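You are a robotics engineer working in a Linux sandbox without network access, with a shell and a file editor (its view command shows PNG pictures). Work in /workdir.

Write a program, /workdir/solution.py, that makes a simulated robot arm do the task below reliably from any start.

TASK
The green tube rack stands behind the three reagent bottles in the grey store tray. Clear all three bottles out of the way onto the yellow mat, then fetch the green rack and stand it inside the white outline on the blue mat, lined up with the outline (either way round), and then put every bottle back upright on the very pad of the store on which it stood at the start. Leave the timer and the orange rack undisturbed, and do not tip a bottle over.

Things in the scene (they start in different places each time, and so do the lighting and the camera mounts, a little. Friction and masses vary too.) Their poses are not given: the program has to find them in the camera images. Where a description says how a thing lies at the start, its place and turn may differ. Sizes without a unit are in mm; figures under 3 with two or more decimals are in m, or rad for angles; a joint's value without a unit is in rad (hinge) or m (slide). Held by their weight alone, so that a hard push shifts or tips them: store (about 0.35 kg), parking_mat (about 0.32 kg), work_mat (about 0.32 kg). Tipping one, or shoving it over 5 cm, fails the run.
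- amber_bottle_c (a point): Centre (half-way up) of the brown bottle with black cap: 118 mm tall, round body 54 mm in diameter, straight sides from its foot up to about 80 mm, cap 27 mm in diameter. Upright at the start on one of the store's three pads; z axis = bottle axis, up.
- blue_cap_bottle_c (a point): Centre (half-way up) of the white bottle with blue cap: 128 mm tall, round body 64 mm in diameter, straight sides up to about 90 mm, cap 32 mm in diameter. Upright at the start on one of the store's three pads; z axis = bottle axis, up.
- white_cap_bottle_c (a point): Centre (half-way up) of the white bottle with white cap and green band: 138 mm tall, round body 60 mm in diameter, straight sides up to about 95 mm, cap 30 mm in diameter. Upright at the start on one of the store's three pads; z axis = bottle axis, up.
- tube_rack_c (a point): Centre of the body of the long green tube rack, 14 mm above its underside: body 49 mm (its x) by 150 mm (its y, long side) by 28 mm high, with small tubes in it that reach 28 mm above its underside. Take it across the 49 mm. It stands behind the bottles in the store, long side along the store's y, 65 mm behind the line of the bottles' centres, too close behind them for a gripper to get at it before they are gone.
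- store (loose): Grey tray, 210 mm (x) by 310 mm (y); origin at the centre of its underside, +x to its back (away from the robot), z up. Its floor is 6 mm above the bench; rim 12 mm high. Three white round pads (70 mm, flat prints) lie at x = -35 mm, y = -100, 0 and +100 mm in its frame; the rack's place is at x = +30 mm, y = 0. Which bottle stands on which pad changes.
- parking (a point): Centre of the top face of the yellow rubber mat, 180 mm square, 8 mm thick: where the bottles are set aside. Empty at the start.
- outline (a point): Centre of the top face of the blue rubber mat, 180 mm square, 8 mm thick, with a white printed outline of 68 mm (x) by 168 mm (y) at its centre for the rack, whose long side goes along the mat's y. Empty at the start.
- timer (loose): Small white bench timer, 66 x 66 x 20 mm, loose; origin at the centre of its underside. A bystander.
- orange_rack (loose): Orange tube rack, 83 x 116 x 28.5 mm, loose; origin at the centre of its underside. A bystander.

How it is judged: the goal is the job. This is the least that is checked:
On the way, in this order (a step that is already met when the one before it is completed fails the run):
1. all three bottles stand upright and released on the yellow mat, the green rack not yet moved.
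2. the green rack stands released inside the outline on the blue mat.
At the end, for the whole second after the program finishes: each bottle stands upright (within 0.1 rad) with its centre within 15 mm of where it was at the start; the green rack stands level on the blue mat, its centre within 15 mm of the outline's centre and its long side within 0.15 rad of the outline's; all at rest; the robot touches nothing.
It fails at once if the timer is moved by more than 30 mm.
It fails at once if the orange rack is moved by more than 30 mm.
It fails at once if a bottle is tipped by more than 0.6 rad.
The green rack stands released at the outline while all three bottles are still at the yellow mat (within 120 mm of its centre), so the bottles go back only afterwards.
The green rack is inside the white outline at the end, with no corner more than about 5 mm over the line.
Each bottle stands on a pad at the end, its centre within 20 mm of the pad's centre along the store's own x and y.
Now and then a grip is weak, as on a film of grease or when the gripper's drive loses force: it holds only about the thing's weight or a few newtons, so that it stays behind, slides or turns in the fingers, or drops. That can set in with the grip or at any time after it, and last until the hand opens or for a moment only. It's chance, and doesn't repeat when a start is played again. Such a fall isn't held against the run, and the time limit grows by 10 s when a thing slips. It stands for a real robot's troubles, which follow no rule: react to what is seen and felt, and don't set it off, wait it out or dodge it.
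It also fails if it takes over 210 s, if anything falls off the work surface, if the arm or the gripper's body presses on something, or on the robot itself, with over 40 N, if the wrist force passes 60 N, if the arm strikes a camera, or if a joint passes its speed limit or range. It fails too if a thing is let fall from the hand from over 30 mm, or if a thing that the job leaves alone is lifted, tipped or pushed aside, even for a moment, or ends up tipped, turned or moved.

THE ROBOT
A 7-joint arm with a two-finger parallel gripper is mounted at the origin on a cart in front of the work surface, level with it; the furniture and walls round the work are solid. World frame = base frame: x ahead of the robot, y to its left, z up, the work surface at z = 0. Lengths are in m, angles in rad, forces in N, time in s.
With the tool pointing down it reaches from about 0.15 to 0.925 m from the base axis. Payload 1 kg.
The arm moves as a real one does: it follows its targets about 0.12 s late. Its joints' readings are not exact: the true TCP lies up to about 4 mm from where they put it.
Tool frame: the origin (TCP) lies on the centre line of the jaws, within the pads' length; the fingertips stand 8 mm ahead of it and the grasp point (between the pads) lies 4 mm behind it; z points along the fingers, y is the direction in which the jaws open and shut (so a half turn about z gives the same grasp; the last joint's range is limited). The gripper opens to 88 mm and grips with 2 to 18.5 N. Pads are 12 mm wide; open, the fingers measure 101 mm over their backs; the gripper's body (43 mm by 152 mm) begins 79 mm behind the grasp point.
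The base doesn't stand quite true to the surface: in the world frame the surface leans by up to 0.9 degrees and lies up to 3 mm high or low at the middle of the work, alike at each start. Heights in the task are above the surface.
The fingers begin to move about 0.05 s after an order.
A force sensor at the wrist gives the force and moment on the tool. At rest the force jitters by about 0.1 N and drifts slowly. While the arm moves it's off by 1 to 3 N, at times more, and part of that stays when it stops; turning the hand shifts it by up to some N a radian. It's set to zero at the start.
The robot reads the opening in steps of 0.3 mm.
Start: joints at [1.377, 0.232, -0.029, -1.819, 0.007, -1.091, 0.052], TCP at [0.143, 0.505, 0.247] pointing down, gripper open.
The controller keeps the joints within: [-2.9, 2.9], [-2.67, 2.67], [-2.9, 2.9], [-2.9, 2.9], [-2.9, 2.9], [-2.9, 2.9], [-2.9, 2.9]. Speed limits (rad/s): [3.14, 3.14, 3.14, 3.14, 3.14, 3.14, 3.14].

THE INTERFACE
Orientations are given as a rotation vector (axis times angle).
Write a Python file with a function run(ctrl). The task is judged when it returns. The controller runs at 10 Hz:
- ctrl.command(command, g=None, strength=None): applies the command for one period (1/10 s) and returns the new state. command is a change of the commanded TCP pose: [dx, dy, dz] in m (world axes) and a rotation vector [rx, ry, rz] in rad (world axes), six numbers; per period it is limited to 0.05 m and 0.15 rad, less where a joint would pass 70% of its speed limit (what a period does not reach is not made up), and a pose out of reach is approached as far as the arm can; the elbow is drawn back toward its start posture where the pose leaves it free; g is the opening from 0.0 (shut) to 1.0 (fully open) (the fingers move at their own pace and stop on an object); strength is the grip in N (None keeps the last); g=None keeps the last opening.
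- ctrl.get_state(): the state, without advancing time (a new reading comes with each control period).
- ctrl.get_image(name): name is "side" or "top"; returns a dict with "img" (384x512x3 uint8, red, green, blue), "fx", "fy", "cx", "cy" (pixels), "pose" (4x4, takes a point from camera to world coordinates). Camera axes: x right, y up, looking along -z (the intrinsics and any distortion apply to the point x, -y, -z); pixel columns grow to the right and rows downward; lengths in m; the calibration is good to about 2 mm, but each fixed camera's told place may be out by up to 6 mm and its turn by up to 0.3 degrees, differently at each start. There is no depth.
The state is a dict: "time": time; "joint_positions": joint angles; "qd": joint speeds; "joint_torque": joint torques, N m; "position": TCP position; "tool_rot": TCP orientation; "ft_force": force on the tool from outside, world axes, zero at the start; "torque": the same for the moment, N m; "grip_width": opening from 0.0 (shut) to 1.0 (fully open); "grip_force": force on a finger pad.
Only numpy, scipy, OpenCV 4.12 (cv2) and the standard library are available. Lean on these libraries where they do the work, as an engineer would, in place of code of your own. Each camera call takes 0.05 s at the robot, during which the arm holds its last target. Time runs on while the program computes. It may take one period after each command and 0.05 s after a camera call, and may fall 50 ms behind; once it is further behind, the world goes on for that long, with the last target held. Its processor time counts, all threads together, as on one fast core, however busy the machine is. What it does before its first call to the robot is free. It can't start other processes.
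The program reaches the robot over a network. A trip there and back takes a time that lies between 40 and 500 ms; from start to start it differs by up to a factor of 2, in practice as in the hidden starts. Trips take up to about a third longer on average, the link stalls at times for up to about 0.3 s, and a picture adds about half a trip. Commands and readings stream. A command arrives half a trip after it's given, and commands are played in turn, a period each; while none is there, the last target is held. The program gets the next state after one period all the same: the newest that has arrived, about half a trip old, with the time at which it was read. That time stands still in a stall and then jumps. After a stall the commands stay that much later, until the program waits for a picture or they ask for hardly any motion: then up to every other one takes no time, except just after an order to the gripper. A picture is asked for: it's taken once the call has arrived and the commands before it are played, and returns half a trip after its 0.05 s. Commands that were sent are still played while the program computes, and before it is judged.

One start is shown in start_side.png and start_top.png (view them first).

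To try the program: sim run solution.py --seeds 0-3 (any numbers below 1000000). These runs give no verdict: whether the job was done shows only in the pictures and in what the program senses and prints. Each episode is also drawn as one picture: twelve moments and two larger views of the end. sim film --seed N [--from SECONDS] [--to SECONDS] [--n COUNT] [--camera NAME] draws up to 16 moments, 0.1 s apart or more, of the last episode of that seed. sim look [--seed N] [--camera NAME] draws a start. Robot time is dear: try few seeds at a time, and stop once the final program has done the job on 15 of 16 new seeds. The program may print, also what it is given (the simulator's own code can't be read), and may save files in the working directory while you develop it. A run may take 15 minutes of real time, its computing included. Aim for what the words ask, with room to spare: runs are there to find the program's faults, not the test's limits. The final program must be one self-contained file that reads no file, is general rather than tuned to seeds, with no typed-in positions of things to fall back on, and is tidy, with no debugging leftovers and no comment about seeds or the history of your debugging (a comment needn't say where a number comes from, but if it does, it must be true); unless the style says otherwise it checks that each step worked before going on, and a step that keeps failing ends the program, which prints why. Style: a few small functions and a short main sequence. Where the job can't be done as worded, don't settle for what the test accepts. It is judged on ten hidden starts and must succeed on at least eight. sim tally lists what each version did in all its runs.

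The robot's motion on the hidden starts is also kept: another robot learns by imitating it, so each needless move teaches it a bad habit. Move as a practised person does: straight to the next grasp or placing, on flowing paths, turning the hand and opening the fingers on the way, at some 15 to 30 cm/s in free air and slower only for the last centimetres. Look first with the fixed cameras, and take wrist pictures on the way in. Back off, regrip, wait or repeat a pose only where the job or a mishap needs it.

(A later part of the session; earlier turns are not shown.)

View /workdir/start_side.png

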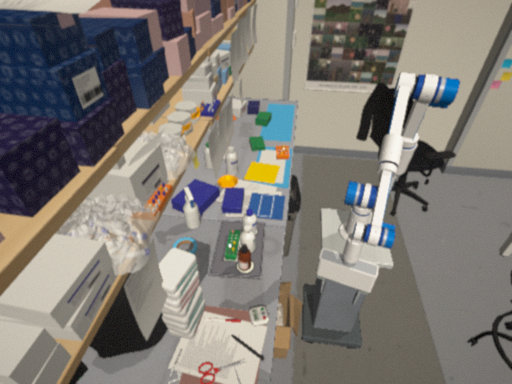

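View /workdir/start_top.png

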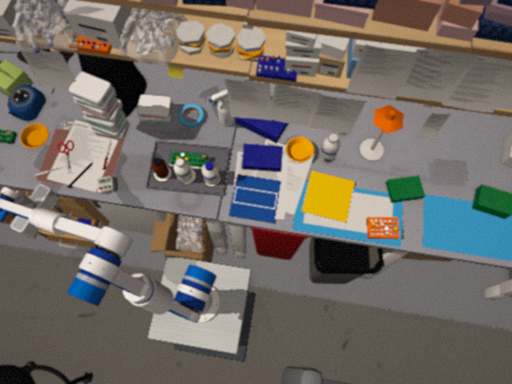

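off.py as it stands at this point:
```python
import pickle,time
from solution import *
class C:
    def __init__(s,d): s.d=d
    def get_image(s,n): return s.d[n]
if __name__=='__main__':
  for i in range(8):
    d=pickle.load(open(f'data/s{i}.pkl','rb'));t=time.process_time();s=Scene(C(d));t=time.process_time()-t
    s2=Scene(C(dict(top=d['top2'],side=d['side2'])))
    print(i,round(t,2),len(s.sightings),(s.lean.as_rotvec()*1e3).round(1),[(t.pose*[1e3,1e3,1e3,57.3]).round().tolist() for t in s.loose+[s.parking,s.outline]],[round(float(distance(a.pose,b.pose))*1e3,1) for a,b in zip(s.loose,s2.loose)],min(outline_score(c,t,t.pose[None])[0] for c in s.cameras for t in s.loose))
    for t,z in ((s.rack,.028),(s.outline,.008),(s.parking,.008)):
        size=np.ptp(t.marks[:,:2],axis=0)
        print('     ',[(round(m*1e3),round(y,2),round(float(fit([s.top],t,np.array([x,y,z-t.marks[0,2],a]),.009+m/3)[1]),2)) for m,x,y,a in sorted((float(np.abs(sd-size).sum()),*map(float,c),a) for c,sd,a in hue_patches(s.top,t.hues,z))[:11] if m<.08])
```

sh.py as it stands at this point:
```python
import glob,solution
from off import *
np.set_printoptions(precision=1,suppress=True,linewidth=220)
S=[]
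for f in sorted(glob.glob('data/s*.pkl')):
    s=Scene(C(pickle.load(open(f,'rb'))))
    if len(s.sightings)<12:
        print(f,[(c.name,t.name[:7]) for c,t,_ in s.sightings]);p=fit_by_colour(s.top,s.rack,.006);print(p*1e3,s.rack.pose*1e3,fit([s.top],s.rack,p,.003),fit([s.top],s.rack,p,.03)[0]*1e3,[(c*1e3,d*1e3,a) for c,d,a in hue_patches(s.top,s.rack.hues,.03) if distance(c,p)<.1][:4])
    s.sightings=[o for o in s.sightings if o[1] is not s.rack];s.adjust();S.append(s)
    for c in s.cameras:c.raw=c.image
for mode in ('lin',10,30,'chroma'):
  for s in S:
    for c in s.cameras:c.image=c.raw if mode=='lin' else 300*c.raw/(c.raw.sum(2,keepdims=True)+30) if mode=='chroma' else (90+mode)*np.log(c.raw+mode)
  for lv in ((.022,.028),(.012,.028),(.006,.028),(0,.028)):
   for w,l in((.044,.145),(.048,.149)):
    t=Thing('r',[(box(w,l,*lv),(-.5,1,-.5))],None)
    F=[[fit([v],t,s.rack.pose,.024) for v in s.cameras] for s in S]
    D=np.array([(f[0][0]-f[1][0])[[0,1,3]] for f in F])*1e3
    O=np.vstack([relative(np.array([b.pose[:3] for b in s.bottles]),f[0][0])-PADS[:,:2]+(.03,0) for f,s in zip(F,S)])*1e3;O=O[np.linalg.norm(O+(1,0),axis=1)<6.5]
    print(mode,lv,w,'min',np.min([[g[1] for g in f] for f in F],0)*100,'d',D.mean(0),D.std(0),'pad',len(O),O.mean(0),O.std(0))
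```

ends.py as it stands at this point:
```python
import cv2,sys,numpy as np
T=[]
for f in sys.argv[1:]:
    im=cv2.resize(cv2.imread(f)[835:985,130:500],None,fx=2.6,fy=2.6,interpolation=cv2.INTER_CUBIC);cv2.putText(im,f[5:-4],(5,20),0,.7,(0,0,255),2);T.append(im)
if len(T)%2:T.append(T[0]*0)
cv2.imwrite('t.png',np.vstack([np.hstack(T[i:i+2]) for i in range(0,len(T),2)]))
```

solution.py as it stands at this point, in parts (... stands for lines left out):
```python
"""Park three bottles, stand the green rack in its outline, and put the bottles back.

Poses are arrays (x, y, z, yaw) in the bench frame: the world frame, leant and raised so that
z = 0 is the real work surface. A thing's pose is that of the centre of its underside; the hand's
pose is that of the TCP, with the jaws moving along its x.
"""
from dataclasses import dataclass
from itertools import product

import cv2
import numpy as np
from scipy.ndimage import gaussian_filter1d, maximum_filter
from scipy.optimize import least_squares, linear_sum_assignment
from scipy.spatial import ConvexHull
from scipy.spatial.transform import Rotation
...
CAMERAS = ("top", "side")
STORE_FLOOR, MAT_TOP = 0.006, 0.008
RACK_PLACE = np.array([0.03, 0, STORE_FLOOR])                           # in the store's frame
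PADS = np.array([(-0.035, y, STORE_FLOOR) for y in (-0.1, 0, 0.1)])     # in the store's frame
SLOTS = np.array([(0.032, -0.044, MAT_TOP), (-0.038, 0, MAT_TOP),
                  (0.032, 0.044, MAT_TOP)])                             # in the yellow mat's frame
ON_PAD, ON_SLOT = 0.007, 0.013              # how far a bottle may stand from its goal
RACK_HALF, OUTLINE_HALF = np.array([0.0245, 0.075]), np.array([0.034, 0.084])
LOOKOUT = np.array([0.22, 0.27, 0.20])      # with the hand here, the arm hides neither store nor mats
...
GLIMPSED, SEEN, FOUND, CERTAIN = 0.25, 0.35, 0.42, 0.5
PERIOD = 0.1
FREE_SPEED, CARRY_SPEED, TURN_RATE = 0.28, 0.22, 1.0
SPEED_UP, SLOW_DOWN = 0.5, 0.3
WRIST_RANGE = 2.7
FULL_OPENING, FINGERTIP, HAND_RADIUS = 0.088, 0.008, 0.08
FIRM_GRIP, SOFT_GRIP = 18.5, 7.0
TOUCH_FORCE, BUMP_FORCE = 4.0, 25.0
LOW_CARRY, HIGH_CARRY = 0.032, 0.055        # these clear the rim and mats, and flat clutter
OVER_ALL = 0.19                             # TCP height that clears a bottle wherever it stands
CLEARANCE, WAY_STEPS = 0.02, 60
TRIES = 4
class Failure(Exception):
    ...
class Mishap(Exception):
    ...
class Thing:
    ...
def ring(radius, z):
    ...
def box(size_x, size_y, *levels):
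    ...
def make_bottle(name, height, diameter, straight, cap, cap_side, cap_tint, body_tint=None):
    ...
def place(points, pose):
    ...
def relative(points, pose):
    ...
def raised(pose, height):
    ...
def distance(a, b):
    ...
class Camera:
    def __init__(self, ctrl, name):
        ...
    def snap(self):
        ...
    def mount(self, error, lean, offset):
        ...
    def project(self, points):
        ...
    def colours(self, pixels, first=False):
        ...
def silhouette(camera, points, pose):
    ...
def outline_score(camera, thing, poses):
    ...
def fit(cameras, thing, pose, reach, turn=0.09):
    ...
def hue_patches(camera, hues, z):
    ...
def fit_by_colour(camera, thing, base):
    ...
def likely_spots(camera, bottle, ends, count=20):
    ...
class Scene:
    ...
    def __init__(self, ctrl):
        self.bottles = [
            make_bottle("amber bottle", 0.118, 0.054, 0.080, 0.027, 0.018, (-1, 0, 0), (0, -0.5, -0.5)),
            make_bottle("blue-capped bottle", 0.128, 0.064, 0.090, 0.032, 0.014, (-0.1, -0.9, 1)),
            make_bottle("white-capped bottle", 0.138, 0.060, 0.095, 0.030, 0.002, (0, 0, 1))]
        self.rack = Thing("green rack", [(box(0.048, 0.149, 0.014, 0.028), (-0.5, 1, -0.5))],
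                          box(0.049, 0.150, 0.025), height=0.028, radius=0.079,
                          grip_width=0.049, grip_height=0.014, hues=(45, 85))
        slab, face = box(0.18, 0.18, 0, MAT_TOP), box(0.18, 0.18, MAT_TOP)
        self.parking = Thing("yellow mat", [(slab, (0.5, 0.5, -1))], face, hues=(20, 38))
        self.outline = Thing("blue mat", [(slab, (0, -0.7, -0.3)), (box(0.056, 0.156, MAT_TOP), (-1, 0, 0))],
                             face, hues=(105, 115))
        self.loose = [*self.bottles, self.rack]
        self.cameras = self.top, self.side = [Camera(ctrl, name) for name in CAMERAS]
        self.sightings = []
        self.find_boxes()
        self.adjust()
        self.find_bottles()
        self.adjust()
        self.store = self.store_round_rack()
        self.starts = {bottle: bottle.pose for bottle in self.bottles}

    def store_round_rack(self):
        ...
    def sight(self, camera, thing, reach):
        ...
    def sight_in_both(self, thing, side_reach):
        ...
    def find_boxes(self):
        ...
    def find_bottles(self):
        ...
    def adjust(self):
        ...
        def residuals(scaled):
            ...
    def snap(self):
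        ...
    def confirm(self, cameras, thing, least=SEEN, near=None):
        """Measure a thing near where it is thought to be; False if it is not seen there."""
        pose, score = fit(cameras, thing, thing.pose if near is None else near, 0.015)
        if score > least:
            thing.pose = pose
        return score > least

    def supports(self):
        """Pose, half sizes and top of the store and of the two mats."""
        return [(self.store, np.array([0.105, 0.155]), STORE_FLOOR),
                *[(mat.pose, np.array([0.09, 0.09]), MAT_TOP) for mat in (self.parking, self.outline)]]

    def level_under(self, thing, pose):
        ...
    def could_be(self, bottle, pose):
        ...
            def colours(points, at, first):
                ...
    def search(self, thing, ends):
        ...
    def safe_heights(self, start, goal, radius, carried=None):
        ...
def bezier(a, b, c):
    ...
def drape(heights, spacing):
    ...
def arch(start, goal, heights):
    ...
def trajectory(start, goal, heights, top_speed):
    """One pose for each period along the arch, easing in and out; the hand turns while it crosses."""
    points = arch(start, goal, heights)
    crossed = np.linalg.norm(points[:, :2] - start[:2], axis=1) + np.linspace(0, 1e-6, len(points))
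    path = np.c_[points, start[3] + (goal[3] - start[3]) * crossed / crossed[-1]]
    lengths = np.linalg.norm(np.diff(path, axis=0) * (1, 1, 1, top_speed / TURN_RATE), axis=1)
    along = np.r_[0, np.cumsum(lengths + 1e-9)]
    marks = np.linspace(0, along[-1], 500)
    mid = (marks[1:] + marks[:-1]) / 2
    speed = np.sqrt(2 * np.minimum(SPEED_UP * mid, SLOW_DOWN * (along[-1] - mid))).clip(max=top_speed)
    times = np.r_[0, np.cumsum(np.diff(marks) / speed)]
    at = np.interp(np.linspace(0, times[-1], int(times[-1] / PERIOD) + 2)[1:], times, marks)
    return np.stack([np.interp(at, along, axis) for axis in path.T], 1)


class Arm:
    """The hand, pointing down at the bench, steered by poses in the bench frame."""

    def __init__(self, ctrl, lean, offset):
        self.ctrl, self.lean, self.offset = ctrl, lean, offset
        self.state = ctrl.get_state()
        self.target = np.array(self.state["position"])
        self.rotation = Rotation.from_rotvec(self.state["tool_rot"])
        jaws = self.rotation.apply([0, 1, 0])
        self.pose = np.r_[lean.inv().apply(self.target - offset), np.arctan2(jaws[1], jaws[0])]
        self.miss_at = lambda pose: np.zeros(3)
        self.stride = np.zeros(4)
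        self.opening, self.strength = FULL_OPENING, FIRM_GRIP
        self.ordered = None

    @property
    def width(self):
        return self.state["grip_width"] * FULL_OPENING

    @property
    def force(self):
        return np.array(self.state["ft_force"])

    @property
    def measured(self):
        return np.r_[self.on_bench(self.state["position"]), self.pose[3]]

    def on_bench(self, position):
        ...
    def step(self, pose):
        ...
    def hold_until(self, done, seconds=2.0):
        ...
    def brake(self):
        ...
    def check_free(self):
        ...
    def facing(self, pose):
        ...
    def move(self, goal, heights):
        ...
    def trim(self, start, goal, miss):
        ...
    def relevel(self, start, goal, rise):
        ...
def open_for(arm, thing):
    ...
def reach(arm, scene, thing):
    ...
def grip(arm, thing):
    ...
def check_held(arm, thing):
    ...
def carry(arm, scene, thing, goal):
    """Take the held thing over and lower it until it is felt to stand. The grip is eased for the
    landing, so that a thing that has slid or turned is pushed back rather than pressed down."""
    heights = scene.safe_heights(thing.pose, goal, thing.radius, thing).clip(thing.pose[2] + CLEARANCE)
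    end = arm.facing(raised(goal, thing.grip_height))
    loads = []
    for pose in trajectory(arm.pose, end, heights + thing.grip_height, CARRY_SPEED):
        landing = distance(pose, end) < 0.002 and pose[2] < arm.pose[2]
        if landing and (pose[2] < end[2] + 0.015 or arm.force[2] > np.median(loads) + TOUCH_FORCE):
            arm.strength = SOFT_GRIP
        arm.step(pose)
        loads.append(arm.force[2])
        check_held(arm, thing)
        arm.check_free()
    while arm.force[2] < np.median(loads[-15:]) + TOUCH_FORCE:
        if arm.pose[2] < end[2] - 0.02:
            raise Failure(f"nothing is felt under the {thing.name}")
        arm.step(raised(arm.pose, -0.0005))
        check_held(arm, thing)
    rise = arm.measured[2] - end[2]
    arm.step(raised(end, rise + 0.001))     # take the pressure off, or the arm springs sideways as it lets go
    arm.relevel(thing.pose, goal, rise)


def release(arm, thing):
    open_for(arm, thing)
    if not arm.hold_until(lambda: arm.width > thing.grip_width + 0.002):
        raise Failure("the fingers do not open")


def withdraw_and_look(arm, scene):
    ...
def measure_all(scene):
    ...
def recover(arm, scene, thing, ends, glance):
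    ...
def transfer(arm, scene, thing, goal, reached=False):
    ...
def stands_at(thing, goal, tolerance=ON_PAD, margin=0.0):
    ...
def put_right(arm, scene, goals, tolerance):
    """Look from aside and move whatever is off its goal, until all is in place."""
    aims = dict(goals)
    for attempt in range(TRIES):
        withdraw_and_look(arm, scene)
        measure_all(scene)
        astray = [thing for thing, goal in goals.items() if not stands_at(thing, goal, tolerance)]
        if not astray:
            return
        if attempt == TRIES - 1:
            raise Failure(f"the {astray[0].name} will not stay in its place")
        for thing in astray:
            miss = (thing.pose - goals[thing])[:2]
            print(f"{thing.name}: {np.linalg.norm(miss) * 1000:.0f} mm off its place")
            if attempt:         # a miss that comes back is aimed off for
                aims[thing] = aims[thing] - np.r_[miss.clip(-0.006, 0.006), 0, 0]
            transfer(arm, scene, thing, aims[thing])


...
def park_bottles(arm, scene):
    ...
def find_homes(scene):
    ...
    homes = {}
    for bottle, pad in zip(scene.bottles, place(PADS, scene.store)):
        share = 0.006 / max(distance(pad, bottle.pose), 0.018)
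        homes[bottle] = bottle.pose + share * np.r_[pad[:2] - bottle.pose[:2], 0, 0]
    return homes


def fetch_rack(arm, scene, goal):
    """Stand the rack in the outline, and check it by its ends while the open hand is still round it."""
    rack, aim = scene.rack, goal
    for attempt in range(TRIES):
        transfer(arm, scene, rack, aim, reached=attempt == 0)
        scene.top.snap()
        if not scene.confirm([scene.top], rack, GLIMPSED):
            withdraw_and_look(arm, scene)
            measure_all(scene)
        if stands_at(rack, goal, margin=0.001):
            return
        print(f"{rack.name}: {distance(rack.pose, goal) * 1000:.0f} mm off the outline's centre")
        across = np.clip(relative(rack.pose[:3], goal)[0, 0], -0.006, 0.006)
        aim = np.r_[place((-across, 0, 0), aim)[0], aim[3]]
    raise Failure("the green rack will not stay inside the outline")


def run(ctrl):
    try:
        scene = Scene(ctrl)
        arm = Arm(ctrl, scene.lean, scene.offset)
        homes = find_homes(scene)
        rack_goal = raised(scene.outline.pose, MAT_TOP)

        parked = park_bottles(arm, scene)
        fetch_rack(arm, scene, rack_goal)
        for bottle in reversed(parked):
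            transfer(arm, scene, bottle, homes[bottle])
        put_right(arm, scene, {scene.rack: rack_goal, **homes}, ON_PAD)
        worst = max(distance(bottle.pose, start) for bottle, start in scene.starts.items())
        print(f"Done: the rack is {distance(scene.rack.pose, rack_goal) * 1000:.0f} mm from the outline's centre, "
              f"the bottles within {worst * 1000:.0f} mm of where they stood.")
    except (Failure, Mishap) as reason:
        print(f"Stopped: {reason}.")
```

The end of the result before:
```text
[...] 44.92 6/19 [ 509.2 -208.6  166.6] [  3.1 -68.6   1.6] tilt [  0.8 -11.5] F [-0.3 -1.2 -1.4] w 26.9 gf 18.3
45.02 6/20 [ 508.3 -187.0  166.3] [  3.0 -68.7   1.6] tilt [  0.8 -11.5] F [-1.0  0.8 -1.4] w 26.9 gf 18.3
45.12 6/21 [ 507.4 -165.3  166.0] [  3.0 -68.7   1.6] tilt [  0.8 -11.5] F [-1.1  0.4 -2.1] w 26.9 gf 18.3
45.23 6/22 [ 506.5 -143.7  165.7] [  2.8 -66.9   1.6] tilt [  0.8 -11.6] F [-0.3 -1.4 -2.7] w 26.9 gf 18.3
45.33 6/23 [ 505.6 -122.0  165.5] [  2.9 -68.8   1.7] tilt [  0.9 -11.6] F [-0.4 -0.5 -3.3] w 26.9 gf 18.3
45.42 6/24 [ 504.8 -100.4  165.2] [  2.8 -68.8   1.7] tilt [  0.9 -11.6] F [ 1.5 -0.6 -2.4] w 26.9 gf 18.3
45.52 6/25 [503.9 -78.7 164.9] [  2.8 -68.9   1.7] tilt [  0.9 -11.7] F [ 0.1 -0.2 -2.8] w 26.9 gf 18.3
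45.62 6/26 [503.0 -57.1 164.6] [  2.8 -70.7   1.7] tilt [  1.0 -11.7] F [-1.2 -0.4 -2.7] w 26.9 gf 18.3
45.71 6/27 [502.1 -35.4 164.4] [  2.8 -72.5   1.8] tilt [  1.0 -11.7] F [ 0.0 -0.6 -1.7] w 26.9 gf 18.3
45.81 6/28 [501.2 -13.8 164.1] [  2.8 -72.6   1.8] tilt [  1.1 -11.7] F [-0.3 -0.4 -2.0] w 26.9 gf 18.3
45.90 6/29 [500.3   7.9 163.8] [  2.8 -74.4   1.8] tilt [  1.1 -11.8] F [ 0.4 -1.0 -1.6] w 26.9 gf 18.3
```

```bash
cd /workdir; cat > sh.py <<'E'
import glob,dataclasses,os
from off import *
np.set_printoptions(precision=1,suppress=True,linewidth=220)
for f in sorted(glob.glob('data/r_*.pkl'),key=os.path.getmtime):
    d=pickle.load(open(f,'rb'));p=d['pics'];c=C(dict(top=p[0][2],side=p[1][2]));s=Scene(c)
    m=dataclasses.replace(s.outline,parts=s.outline.parts[:1]);out=[]
    r=[fit([s.top],t,t.pose,.009)[0] for t in (m,s.parking)]
    for n,t,im in p[2:]:
        if n=='top':
            c.d['top']=im;s.top.snap();F=[fit([s.top],q,q.pose,.021) for q in (m,s.parking)]
            out.append('%.0fs B%s %.2f Y%s|'%(t,((F[0][0]-r[0])*[1e3,1e3,0,57])[[0,1,3]],F[0][1],((F[1][0]-r[1])*1e3)[:2]))
    print(f[7:14],(s.outline.pose[:2]*1e3).round(),*out)
E
python3 sh.py
```

```text
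1857147 [ 468. -409.] 22s B[ 0.   0.  -0.4] 0.64 Y[ 0.  -0.3]| 28s B[0.  0.  0.6] 0.59 Y[ 3.3 -1. ]| 48s B[-0.3  0.3 -0.4] 0.63 Y[-0.3  0. ]|
1868596 [ 420. -133.] 27s B[0.  0.  0.4] 0.65 Y[ 1.  -0.7]| 32s B[1.  0.  0.2] 0.60 Y[ 0.7 -0.3]| 56s B[0. 0. 0.] 0.65 Y[-0.3 -0.3]|
1870485 [ 447. -443.] 23s B[ 0.   0.  -0.2] 0.62 Y[ 0.7 -0.3]| 29s B[ 0.3 -0.3 -0.2] 0.63 Y[ 2.  -0.3]| 33s B[0.3 0.  0.2] 0.62 Y[0.7 0. ]| 57s B[ 0.   0.  -0.2] 0.62 Y[-0.3 -0.3]|
2010047 [ 500. -460.] 23s B[-0.3  0.   0.2] 0.69 Y[0.3 1. ]| 29s B[-1.   0.3 -0.2] 0.65 Y[2.7 4.7]| 52s B[0.  0.3 0. ] 0.70 Y[0. 0.]|
2106489 [ 424. -130.] 28s B[0. 0. 0.] 0.57 Y[-0.3 -0.3]| 33s B[ 0.3 -1.7 -0.2] 0.58 Y[0. 0.]| 59s B[ 0.  -0.7  0. ] 0.59 Y[0. 0.]|
1857022 [ 425. -136.] 29s B[0. 0. 0.] 0.63 Y[-0.7  0. ]| 33s B[ 0.3 -0.3 -0.2] 0.61 Y[-0.7  0.3]| 59s B[0.  0.3 0.2] 0.63 Y[0. 0.]|
1848317 [ 428. -147.] 30s B[0. 0. 0.] 0.61 Y[-0.3  0. ]| 35s B[-0.3 -0.7  0. ] 0.60 Y[ 0.3 -0.3]| 62s B[-0.3 -0.7 -0.2] 0.61 Y[-0.3  0. ]| 68s B[-0.3 -0.3 -0.2] 0.62 Y[0. 0.]|
2130259 [ 438. -210.] 15s B[-0.3  0.  -0.2] 0.53 Y[ 1.  -0.7]| 19s B[0.3 0.  0. ] 0.54 Y[ 0.7 -1. ]|
2060829 [ 423. -168.] 28s B[0.3 0.  0.2] 0.66 Y[-0.3 -0.3]| 33s B[ 0.7 -0.3  0. ] 0.66 Y[0. 0.]| 58s B[0. 0. 0.] 0.65 Y[-0.7  0. ]|
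1980674 [ 427. -137.] 29s B[0.  0.3 0.2] 0.61 Y[ 0.  -0.3]| 33s B[ 0.3 -0.3 -0.4] 0.60 Y[-0.3  0. ]| 58s B[-0.3  0.   0.4] 0.61 Y[0. 0.]|
2095045 [ 432. -242.] 33s B[0.3 0.  0.2] 0.68 Y[1. 1.]| 39s B[0.7 0.7 0.4] 0.65 Y[2. 1.]| 68s B[0.3 0.3 0. ] 0.68 Y[0.3 0.3]|
2106771 [ 484. -433.] 23s B[0. 0. 0.] 0.64 Y[0.3 0.7]| 30s B[1.3 0.3 0.4] 0.57 Y[2.3 3.3]| 51s B[-0.3  0.   0. ] 0.64 Y[0. 0.]|
2069090 [ 423. -167.] 30s B[0.  0.3 0. ] 0.64 Y[-0.7 -0.3]| 34s B[ 0.7 -0.7 -0.2] 0.63 Y[0. 0.]| 61s B[0.  0.3 0. ] 0.64 Y[0. 0.]|
1867334 [ 483. -422.] 6s B[0.3 0.3 0.4] 0.64 Y[-0.7  0. ]| 9s B[0. 0. 0.] 0.64 Y[0.  0.3]|
2117125 [ 419. -388.] 6s B[ 0.   0.  -0.2] 0.66 Y[ 0.  -3.7]| 10s B[0.  0.3 0. ] 0.66 Y[-0.7 -4. ]| 32s B[ 0.   0.  -0.2] 0.66 Y[ 0.  -3.3]| 38s B[ 1.  -0.3  0.2] 0.64 Y[ 1.  -4.7]| 43s B[0.3 0.  0. ] 0.66 Y[-0.7 -4. ]| 46s B[0.  0.3 0.4] 0.66 Y[-0.7 -4.3]|
2103010 [ 470. -403.] 26s B[ 0.3 -0.3  0.4] 0.65 Y[ 1.3 -0.3]| 33s B[ 0.  -0.3  0.6] 0.62 Y[3.  0.7]| 57s B[ 0.3  0.  -0.2] 0.64 Y[ 0.  -0.3]|
1805094 [ 435. -174.] 31s B[ 0.   0.  -0.2] 0.60 Y[-0.3 -1. ]| 35s B[ 0.7  0.  -0.4] 0.56 Y[-0.7 -1.3]| 64s B[ 0.   0.  -0.6] 0.61 Y[0. 0.]|
2203951 [ 427. -418.] 25s B[ 0.3  0.  -0.2] 0.65 Y[0.  1.3]| 27s B[ 0.3  0.  -0.2] 0.65 Y[-0.3  1.7]| 34s B[0.7 0.  0. ] 0.61 Y[4.3 1. ]| 57s B[ 0.3  0.  -0.2] 0.65 Y[-0.3  0.3]|
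1975989 [ 417. -166.] 33s B[-0.3  0.   0. ] 0.60 Y[ 0.3 -1. ]| 38s B[-0.7 -0.7  0.4] 0.59 Y[-0.3 -1.3]| 41s B[ 0.  -0.3  0.2] 0.58 Y[ 0. -1.]| 70s B[ 0.  -0.3  0.2] 0.59 Y[0. 0.]|
```

```bash
cd /workdir; python3 - <<'E'
s=open('solution.py').read()
def rep(a,b):
    global s
    assert s.count(a)==1,a
    s=s.replace(a,b)
def between(a,b,new):
    global s
    i=s.index(a);j=s.index(b,i);s=s[:i]+new+s[j:]
rep("grip_height=0.014","grip_height=0.016")
rep("import dataclass\n","import dataclass, replace\n")
rep('''    def supports(self):''','''    def rack_goal(self):
        """Where the rack belongs, by the blue mat's edges in the newest top picture."""
        slab = replace(self.outline, parts=self.outline.parts[:1])
        pose, score = fit([self.top], slab, slab.pose, 0.027)
        if score > SEEN:
            self.outline.pose = pose
        return raised(self.outline.pose, MAT_TOP)

    def supports(self):''')
rep('''    @property
    def measured(self):''','''    @property
    def creeping(self):
        return np.linalg.norm(self.state["qd"]) < 0.08

    @property
    def measured(self):''')
rep('''    """Take the held thing over and lower it until it is felt to stand. The grip is eased for the
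    landing, so that a thing that has slid or turned is pushed back rather than pressed down."""''','''    """Take the held thing over and set it down. The grip is eased for the landing, so that
    a thing that has slid or turned is pushed back rather than pressed down."""''')
between("    while arm.force[2] < np.median(loads[-15:])","def release(",'''    rise = touch_down(arm, thing, end, np.median(loads[-15:]))
    arm.relevel(thing.pose, goal, rise)


def touch_down(arm, thing, end, load):
    """Creep down until the thing is felt to stand, and return how far above the end that was.
    A slick grip may slide on without any push, so the fingertips are stopped short of the surface."""
    lowest = end[2] - min(0.012, thing.grip_height - FINGERTIP - 0.004)
    for z in np.arange(end[2] - 0.0005, lowest - 0.003, -0.0005).clip(lowest):
        arm.step(raised(end, z - end[2]))
        check_held(arm, thing)
        if arm.creeping and arm.force[2] > load + TOUCH_FORCE:
            break
    rise = arm.measured[2] - end[2]
    arm.step(raised(end, rise + 0.001))     # take the pressure off, or the arm springs sideways as it lets go
    return rise


''')
rep('''        astray = [thing for''','''        if scene.rack in goals:
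            goals[scene.rack] = scene.rack_goal()
        astray = [thing for''')
rep("    aims = dict(goals)\n","    aim_off = {thing: np.zeros(4) for thing in goals}\n")
rep("aims[thing] = aims[thing] - np.r_","aim_off[thing] -= np.r_")
rep("thing, aims[thing])","thing, goals[thing] + aim_off[thing])")
between("def fetch_rack","def run(",'''def fetch_rack(arm, scene):
    """Stand the rack in the outline, and check it by its ends while the open hand is still round it."""
    rack, aim, reached = scene.rack, raised(scene.outline.pose, MAT_TOP), True
    for _ in range(TRIES):
        transfer(arm, scene, rack, aim, reached)
        scene.top.snap()
        if not scene.confirm([scene.top], rack, GLIMPSED):
            withdraw_and_look(arm, scene)
            measure_all(scene)
        goal = scene.rack_goal()
        if stands_at(rack, goal, margin=0.001):
            return goal
        print(f"{rack.name}: {distance(rack.pose, goal) * 1000:.0f} mm off the outline's centre")
        hand = arm.pose - raised(rack.pose, rack.grip_height)
        reached = np.linalg.norm(hand[:3]) < 0.016
        aim = goal + hand * (1, 1, 0, 0) if reached else goal
    raise Failure("the green rack will not stay inside the outline")


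''')
rep("        rack_goal = raised(scene.outline.pose, MAT_TOP)\n","")
rep("        fetch_rack(arm, scene, rack_goal)","        rack_goal = fetch_rack(arm, scene)")
open('solution.py','w').write(s)
E
cat solution.py wrap.py > dev.py; sim run dev.py --seeds 213
# landing that is never felt: contact detection off for the rack, weakest grip
cat solution.py wrap.py > f1.py; cat >> f1.py <<'E'
_td=touch_down
def touch_down(arm,thing,end,load):
    if not thing.is_round: arm.strength=2; load=100
    return _td(arm,thing,end,load)
E
python3 sh.py | tail -1; sim run f1.py --seeds 2; python3 sh.py | tail -1
```

```text
seed 213: ran (67.56 s, 0.78 s of it while the program computed)
  peaks (forces smoothed over 0.04 s; joint_speed as a share of its limit): {'wrist_N': 13.48, 'joint_speed': 0.25}
  printed:
    lean [-11.1  -0.4   0. ]
    w [-1.3, 1.3] 0.58 | b [-1.3, 2.3] 0.65 | a [-3.3, 5.0] 0.55 | g [-8.3, -0.3] 0.47 
    a [-0.3, -3.0] 0.55 0.64 | b [-0.3, -0.7] 0.52 0.54 | w [-4.3, 1.0] 0.33 0.53 | g [1.0, 1.7] 0.66 0.54 
    Done: the rack is 6 mm from the outline's centre, the bottles within 5 mm of where they stood.
    END from start [3.4, 1.2, 4.8] from pad [ -6.   2.  -1.   0. -11. -11.] rack [-5.7, 1.0, 8.0, 0.4]
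    [2.0, 0.1, 0.5, -0.8, -0.5, 0.1, -0.3] [-13.2  -1.1   0. ] data/r_1975989.pkl j7 -2.38
    weak: []
seed 213 drawn, picture: /workdir/pics/film_88_213.png
1 run
1975989 [ 417. -166.] 32s B[-0.7  0.   0.4] 0.60 Y[ 0.  -1.3]| 37s B[-0.7 -0.7  0.4] 0.59 Y[-0.3 -1. ]| 66s B[-0.3  0.   0. ] 0.60 Y[0. 0.]|
seed 2: ran (54.25 s, 0.92 s of it while the program computed)
  peaks (forces smoothed over 0.04 s; joint_speed as a share of its limit): {'wrist_N': 16.94, 'joint_speed': 0.27}
  printed:
    lean [-7.  -1.4  0. ]
    w [-2.0, 0.3] 0.61 | a [-2.3, 3.3] 0.44 | b [-2.0, 2.3] 0.65 | g [6.0, -1.7] 0.47 
    a [2.7, 0.7] 0.67 0.63 | b [2.0, 0.3] 0.61 0.62 | w [1.3, 1.7] 0.42 0.48 | g [1.0, 1.7] 0.66 0.58 
    Done: the rack is 7 mm from the outline's centre, the bottles within 4 mm of where they stood.
    END from start [4.2, 3.8, 3.2] from pad [-3. 11.  1. -0. -0. -1.] rack [7.0, -0.3, 8.0, 1.3]
    [1.4, 1.2, 0.9, -3.8, -1.1, -0.1, -0.4] [-13.4  -1.5  -0. ] data/r_2010047.pkl j7 -2.20
    weak: [28.6, 28.7, 28.8, 28.9, 29.0, 29.1, 29.2, 29.3, 29.4, 29.5, 29.6, 29.7, 29.8]
seed 2 drawn, picture: /workdir/pics/film_89_2.png
1 run
2010047 [ 500. -460.] 23s B[ 0.   0.  -0.2] 0.69 Y[0.3 1. ]| 30s B[-0.3  0.3 -0.4] 0.64 Y[2. 3.]| 53s B[0.  0.3 0. ] 0.70 Y[0. 0.]|
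```

```bash
cd /workdir; python3 - <<'E'
s=open('solution.py').read()
def rep(a,b):
    global s
    assert s.count(a)==1,a
    s=s.replace(a,b)
rep("margin=0.001","margin=0.0025")
rep('''        if arm.creeping and arm.force[2] > load + TOUCH_FORCE:
''','''        felt = arm.creeping and arm.force[2] > load + TOUCH_FORCE
        if felt:
''')
rep("    return rise\n","    return rise if felt else 0.0\n")
rep('''so the fingertips are stopped short of the surface."""''','''so the depth is limited, short of where the
    fingertips would reach the surface; the cameras check the result either way."""''')
open('solution.py','w').write(s)
E
sim run solution.py --seeds 213 | grep -v -e printed -e drawn && sim run solution.py --seeds 300-306 | grep -v -e printed -e drawn; python3 ends.py $(ls -t pics/film_* | head -8 | sort)
```

View /workdir/t.png

```text
seed 213: ran (67.58 s, 0.87 s of it while the program computed)
  peaks (forces smoothed over 0.04 s; joint_speed as a share of its limit): {'wrist_N': 13.36, 'joint_speed': 0.25}
    Done: the rack is 5 mm from the outline's centre, the bottles within 5 mm of where they stood.
1 run
seed 300: ran (59.78 s, 0.62 s of it while the program computed)
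  peaks (forces smoothed over 0.04 s; joint_speed as a share of its limit): {'wrist_N': 13.94, 'joint_speed': 0.27}
    Done: the rack is 2 mm from the outline's centre, the bottles within 7 mm of where they stood.
seed 301: ran (52.98 s, 0.74 s of it while the program computed)
  peaks (forces smoothed over 0.04 s; joint_speed as a share of its limit): {'wrist_N': 13.12, 'joint_speed': 0.27}
    Done: the rack is 1 mm from the outline's centre, the bottles within 7 mm of where they stood.
seed 302: ran (52.06 s, 0.71 s of it while the program computed)
  peaks (forces smoothed over 0.04 s; joint_speed as a share of its limit): {'wrist_N': 15.28, 'joint_speed': 0.27}
    Done: the rack is 4 mm from the outline's centre, the bottles within 6 mm of where they stood.
seed 303: ran (53.73 s, 0.88 s of it while the program computed)
  peaks (forces smoothed over 0.04 s; joint_speed as a share of its limit): {'wrist_N': 13.53, 'joint_speed': 0.28}
    Done: the rack is 1 mm from the outline's centre, the bottles within 7 mm of where they stood.
seed 304: ran (53.03 s, 0.65 s of it while the program computed)
  peaks (forces smoothed over 0.04 s; joint_speed as a share of its limit): {'wrist_N': 13.36, 'joint_speed': 0.28}
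    Done: the rack is 0 mm from the outline's centre, the bottles within 6 mm of where they stood.
seed 305: ran (63.25 s, 0.64 s of it while the program computed)
  peaks (forces smoothed over 0.04 s; joint_speed as a share of its limit): {'wrist_N': 16.05, 'joint_speed': 0.27}
    Done: the rack is 3 mm from the outline's centre, the bottles within 9 mm of where they stood.
seed 306: ran (53.88 s, 0.58 s of it while the program computed)
  peaks (forces smoothed over 0.04 s; joint_speed as a share of its limit): {'wrist_N': 15.25, 'joint_speed': 0.29}
    Done: the rack is 2 mm from the outline's centre, the bottles within 2 mm of where they stood.
7 run
```

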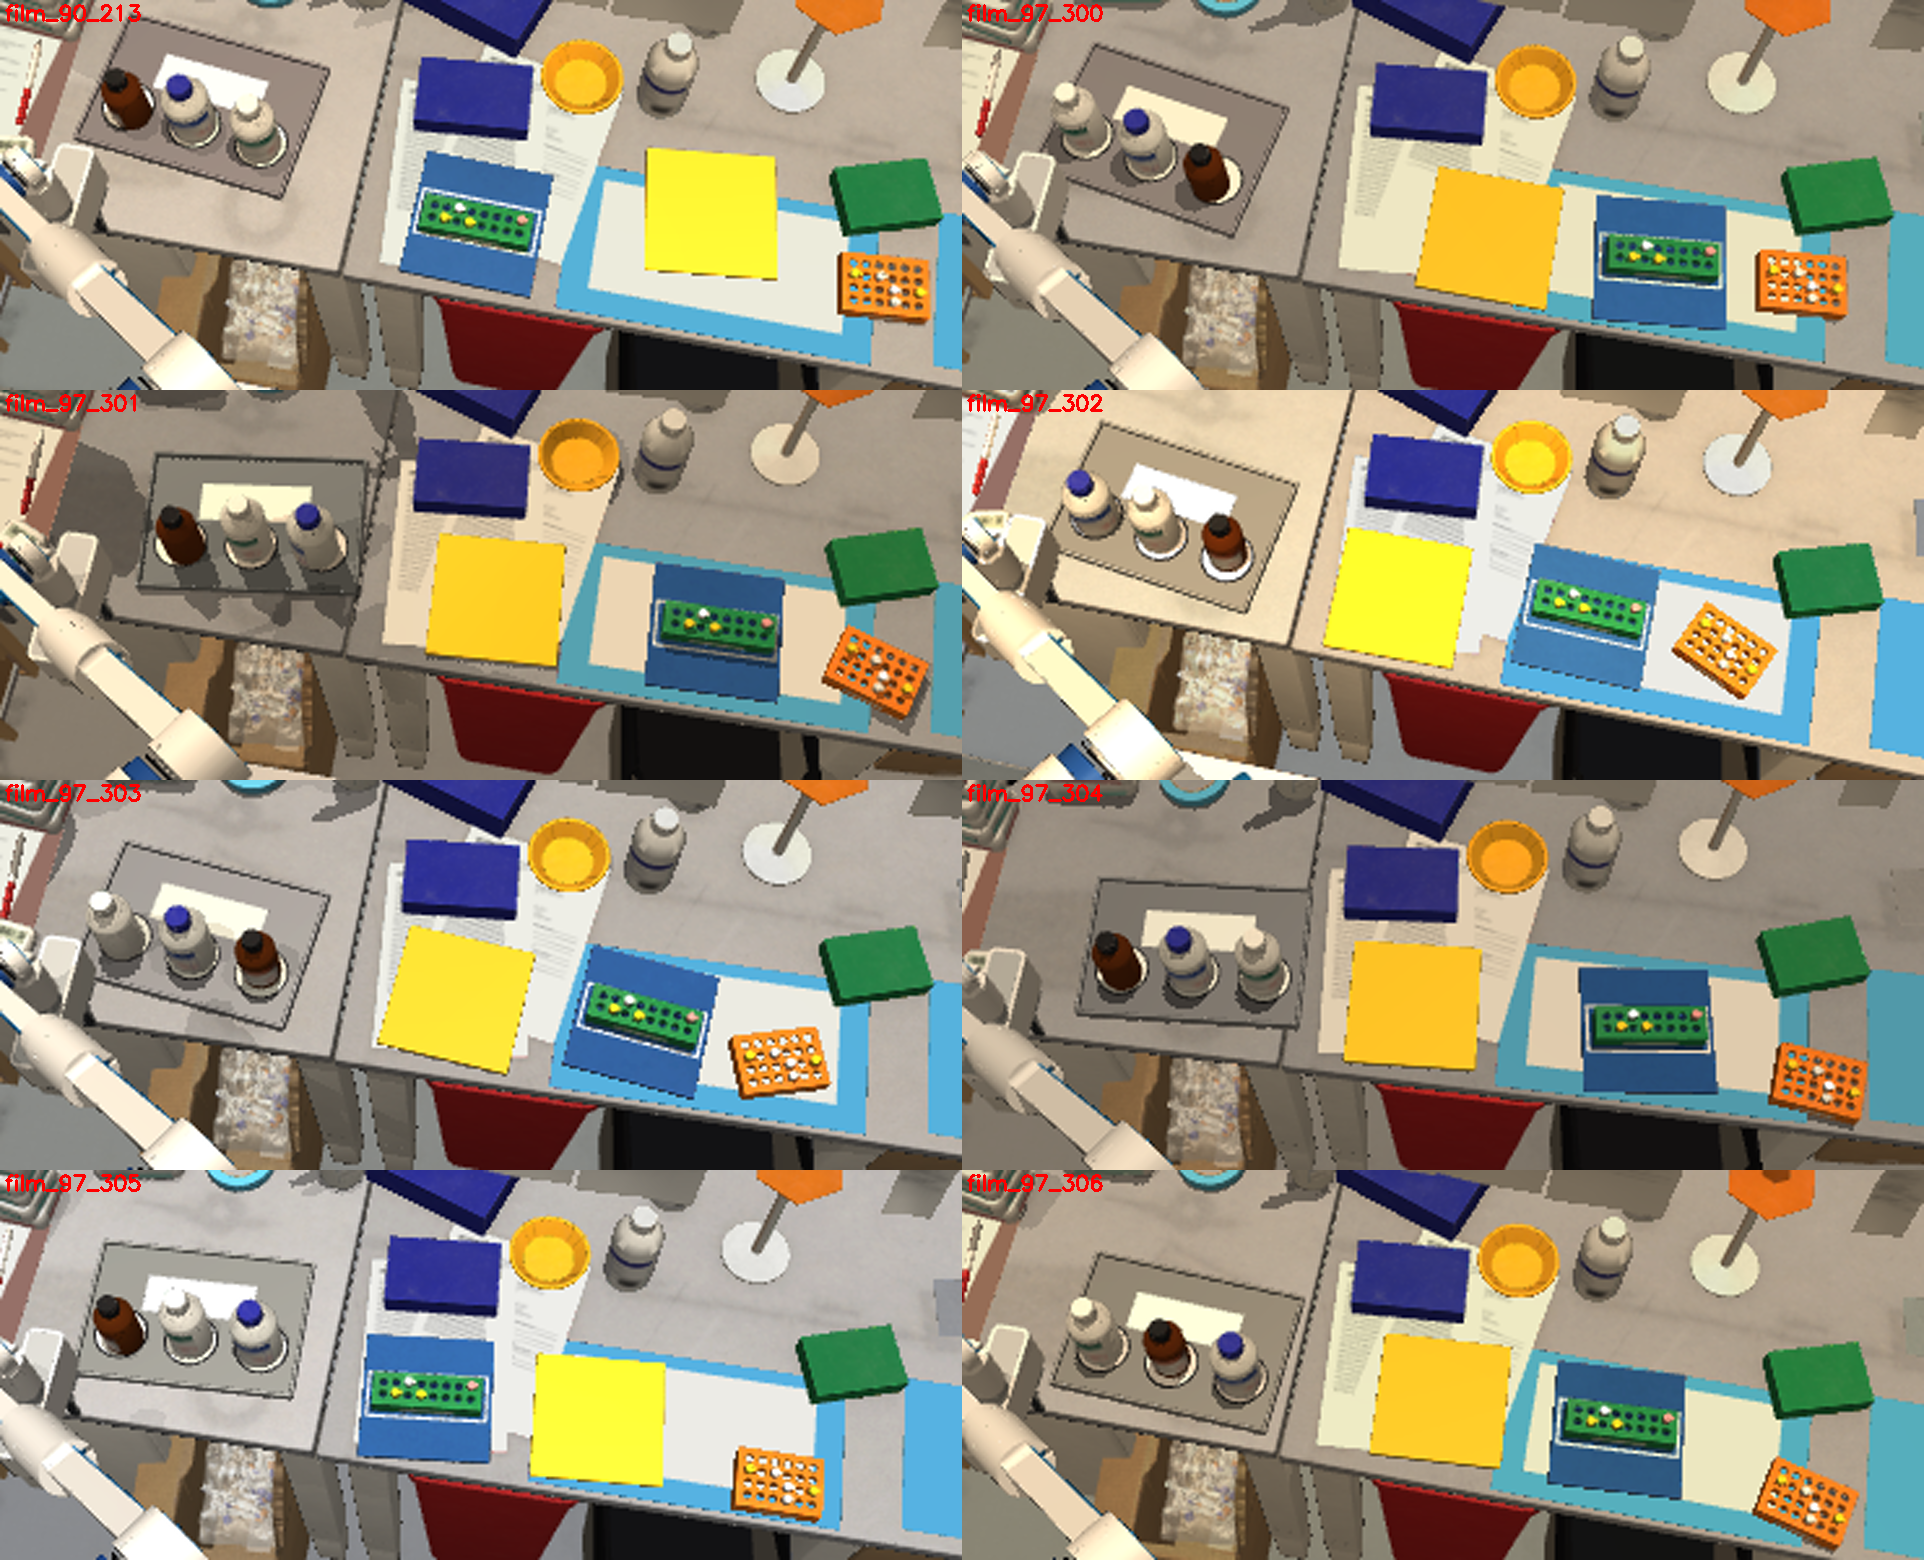

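```bash
cd /workdir; cat solution.py wrap.py > f1.py; cat >> f1.py <<'E'
_tr=transfer; ONCE=[1]
def transfer(arm,scene,thing,goal,reached=False):
    if not thing.is_round and ONCE: ONCE.pop(); goal=goal+(-.003,.007,0,0)
    return _tr(arm,scene,thing,goal,reached)
E
sim run f1.py --seeds 213; python3 sh.py | tail -1; sim run solution.py --seeds 307-315 | grep -v -e printed -e drawn; python3 ends.py $(ls -t pics/film_* | head -10 | sort); sim tally | tail -4; python3 -m pyflakes solution.py 2>/dev/null; grep -n -i -e seed -e debug -e 'open(' solution.py
```

View /workdir/t.png

```text
seed 213: ran (70.36 s, 0.94 s of it while the program computed)
  peaks (forces smoothed over 0.04 s; joint_speed as a share of its limit): {'wrist_N': 13.58, 'joint_speed': 0.25}
  printed:
    lean [-11.1  -0.4   0. ]
    w [-0.7, 2.0] 0.58 | b [-2.0, 2.0] 0.65 | a [-3.3, 5.0] 0.55 | g [-7.7, -1.0] 0.47 
    green rack: 11 mm off the outline's centre
    g [-7.0, -0.3] 0.46 
    a [-0.3, -3.3] 0.55 0.64 | b [-0.7, -0.7] 0.51 0.55 | w [-4.3, 0.3] 0.3 0.53 | g [0.3, 1.3] 0.65 0.53 
    Done: the rack is 2 mm from the outline's centre, the bottles within 5 mm of where they stood.
    END from start [3.4, 1.3, 4.8] from pad [ -6.   1.  -1.   0. -11. -12.] rack [1.0, 1.7, 8.0, 1.1]
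    [2.1, 0.1, 0.5, -0.8, 0.7, -0.5, 0.1, -0.3] [-13.2  -1.1   0. ] data/r_1975989.pkl j7 -2.38
    weak: []
seed 213 drawn, picture: /workdir/pics/film_98_213.png
1 run
1975989 [ 417. -166.] 32s B[-0.7  0.   0.4] 0.60 Y[ 0.  -1.3]| 37s B[-0.7 -0.7  0.4] 0.58 Y[ 0.  -0.7]| 40s B[-0.3 -0.7  0. ] 0.58 Y[ 0.3 -1. ]| 69s B[-0.7 -0.3  0. ] 0.59 Y[0. 0.]|
seed 307: ran (54.3 s, 0.62 s of it while the program computed)
  peaks (forces smoothed over 0.04 s; joint_speed as a share of its limit): {'wrist_N': 16.53, 'joint_speed': 0.26}
    Done: the rack is 2 mm from the outline's centre, the bottles within 8 mm of where they stood.
seed 308: ran (50.71 s, 0.84 s of it while the program computed)
  peaks (forces smoothed over 0.04 s; joint_speed as a share of its limit): {'wrist_N': 9.3, 'joint_speed': 0.26}
    Done: the rack is 1 mm from the outline's centre, the bottles within 3 mm of where they stood.
seed 309: ran (51.88 s, 0.74 s of it while the program computed)
  peaks (forces smoothed over 0.04 s; joint_speed as a share of its limit): {'wrist_N': 15.85, 'joint_speed': 0.28}
    green rack: 6 mm off the outline's centre
    Done: the rack is 1 mm from the outline's centre, the bottles within 5 mm of where they stood.
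seed 310: ran (54.36 s, 0.76 s of it while the program computed)
  peaks (forces smoothed over 0.04 s; joint_speed as a share of its limit): {'wrist_N': 13.88, 'joint_speed': 0.26}
    Done: the rack is 4 mm from the outline's centre, the bottles within 5 mm of where they stood.
seed 311: ran (50.35 s, 0.55 s of it while the program computed)
  peaks (forces smoothed over 0.04 s; joint_speed as a share of its limit): {'wrist_N': 14.84, 'joint_speed': 0.25}
    Done: the rack is 5 mm from the outline's centre, the bottles within 3 mm of where they stood.
seed 312: ran (67.17 s, 0.53 s of it while the program computed)
  peaks (forces smoothed over 0.04 s; joint_speed as a share of its limit): {'wrist_N': 14.57, 'joint_speed': 0.25}
    Done: the rack is 3 mm from the outline's centre, the bottles within 7 mm of where they stood.
seed 313: ran (56.06 s, 0.68 s of it while the program computed)
  peaks (forces smoothed over 0.04 s; joint_speed as a share of its limit): {'wrist_N': 15.48, 'joint_speed': 0.26}
    Done: the rack is 4 mm from the outline's centre, the bottles within 5 mm of where they stood.
seed 314: ran (68.88 s, 0.62 s of it while the program computed)
  peaks (forces smoothed over 0.04 s; joint_speed as a share of its limit): {'wrist_N': 14.84, 'joint_speed': 0.25}
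    Done: the rack is 4 mm from the outline's centre, the bottles within 4 mm of where they stood.
seed 315: ran (64.14 s, 0.68 s of it while the program computed)
  peaks (forces smoothed over 0.04 s; joint_speed as a share of its limit): {'wrist_N': 11.83, 'joint_speed': 0.26}
    Done: the rack is 2 mm from the outline's centre, the bottles within 9 mm of where they stood.
9 run
version 13, dev.py: 1 runs, on seeds 213; peak wrist force 14 N, highest fall 0 mm, largest shift of a thing to be left alone 5 mm
version 14, f1.py: 1 runs, on seeds 2; peak wrist force 17 N, highest fall 0 mm, largest shift of a thing to be left alone 5 mm
version 15, solution.py as it stands: 17 runs, on seeds 213,300-315; peak wrist force 16 N, highest fall 0 mm, largest shift of a thing to be left alone 8 mm
version 16, f1.py: 1 runs, on seeds 213; peak wrist force 14 N, highest fall 0 mm, largest shift of a thing to be left alone 5 mm
```

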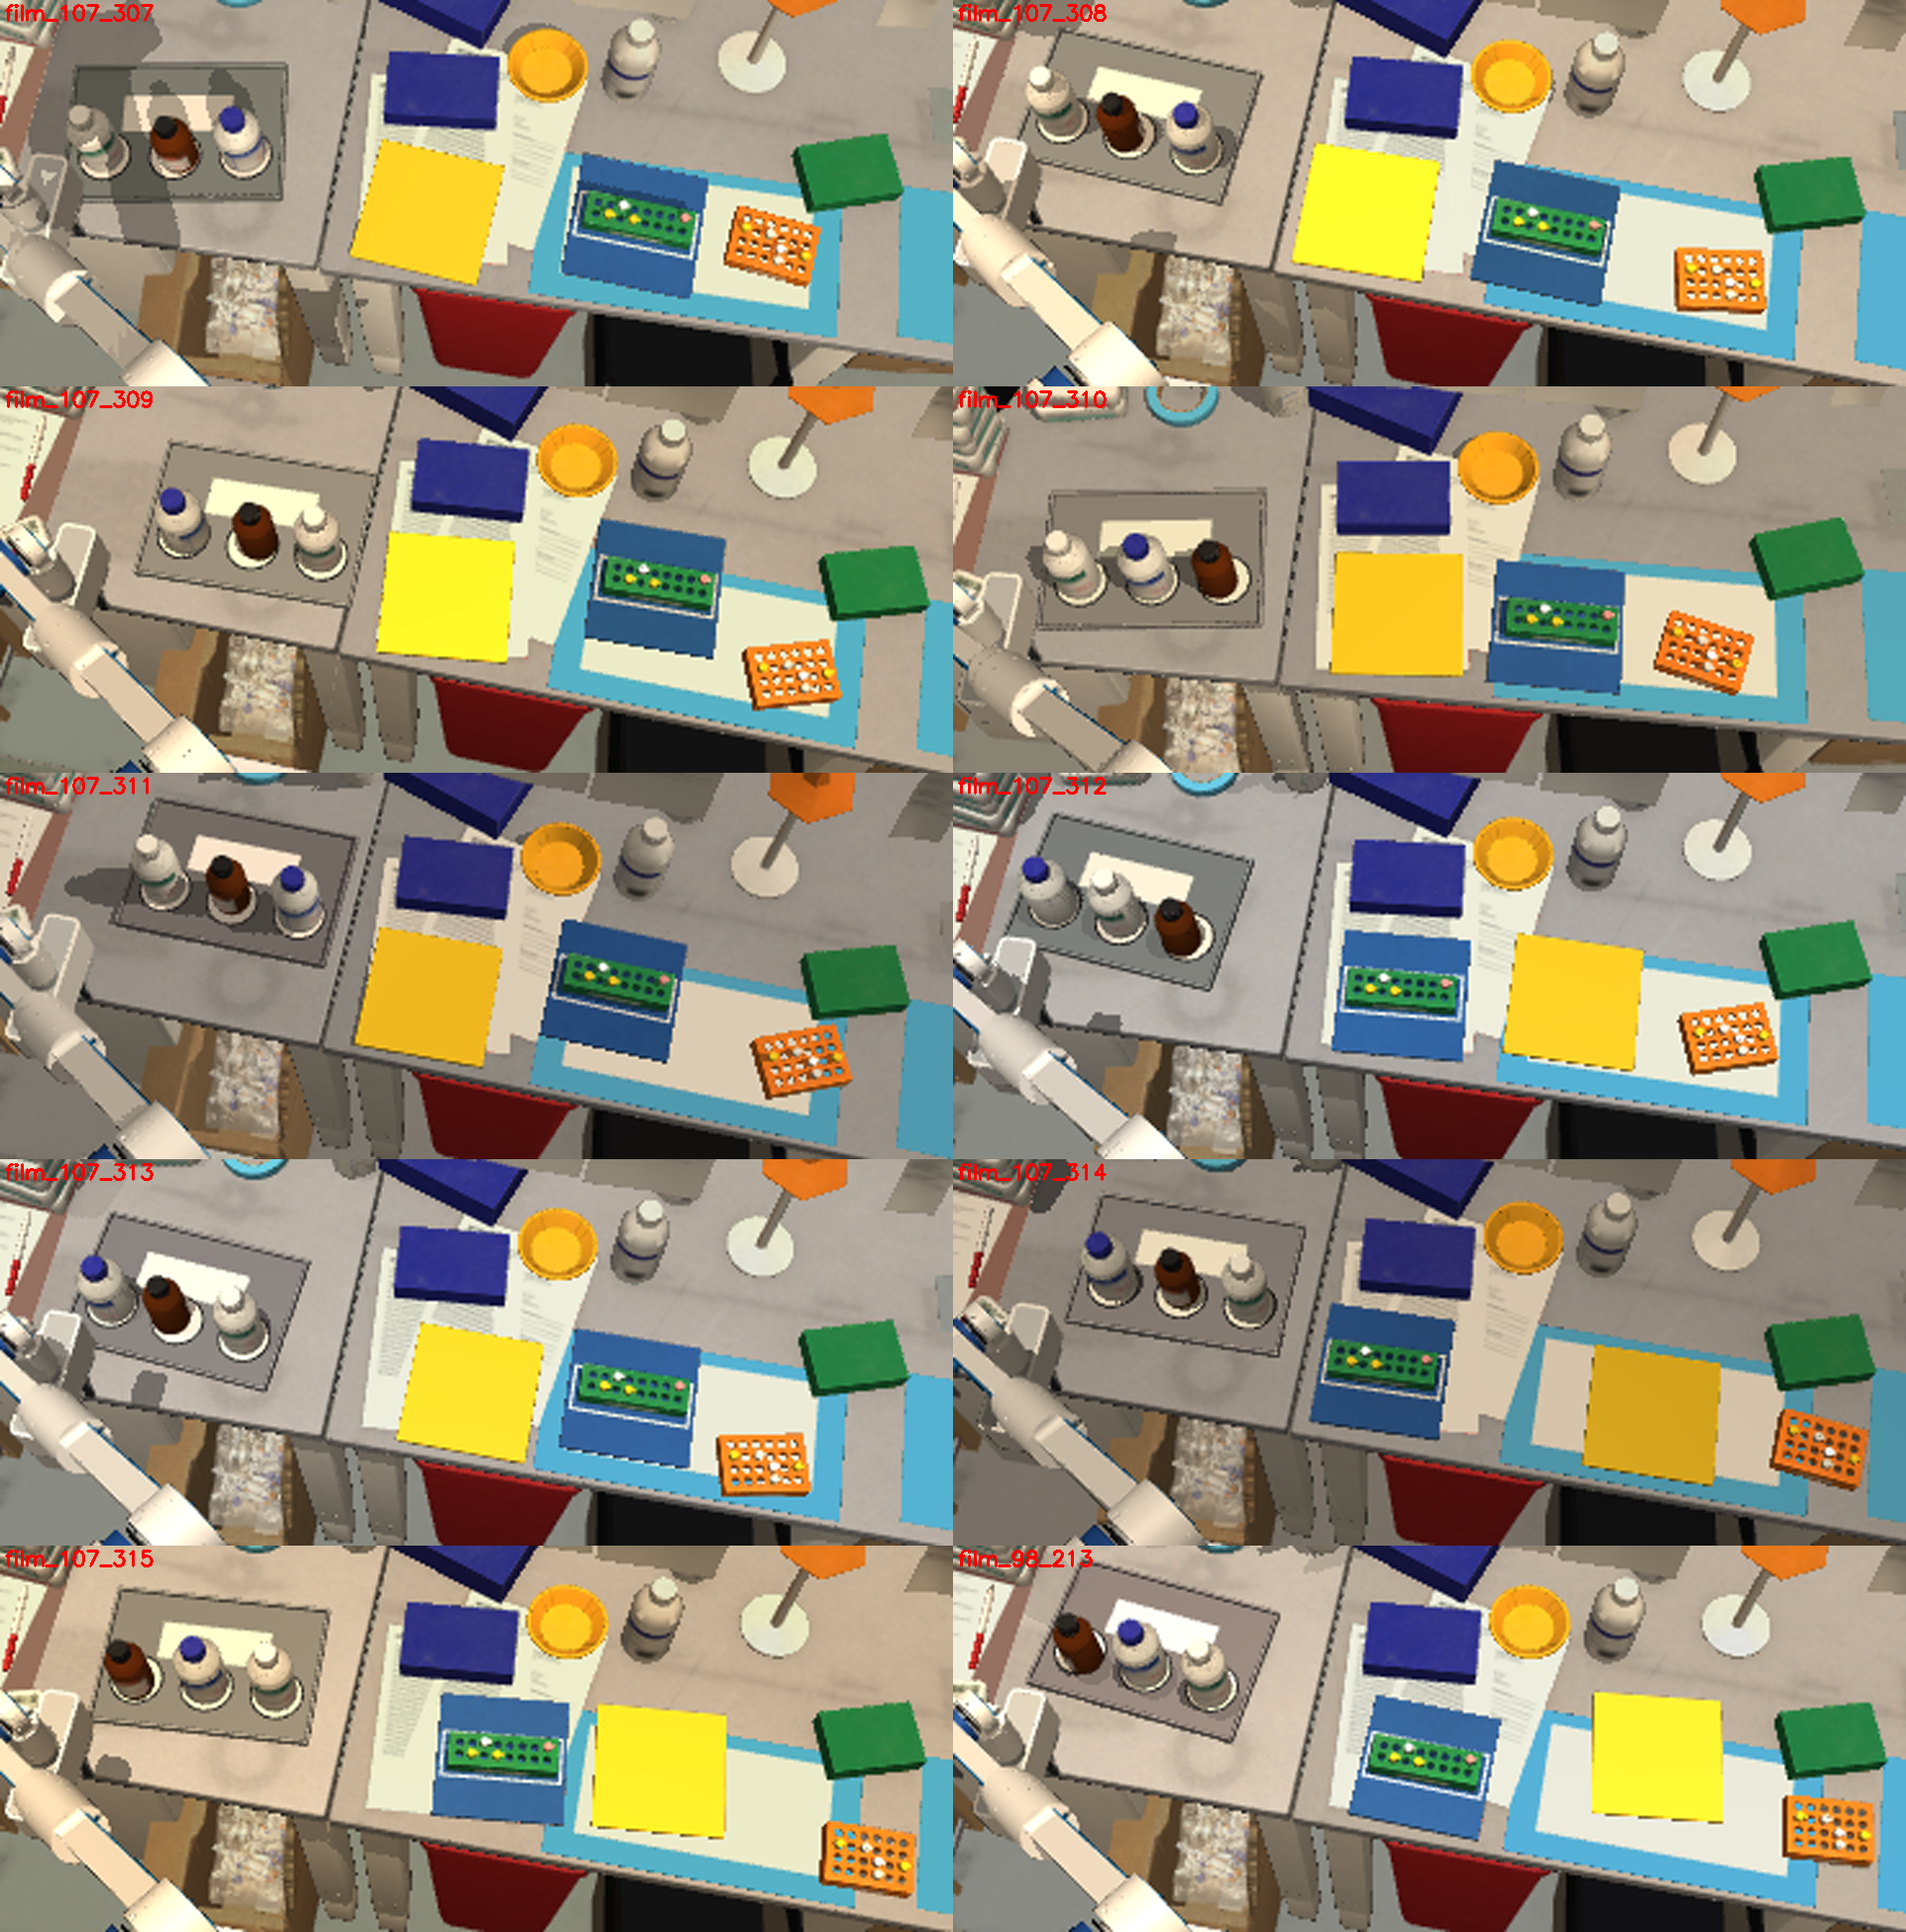

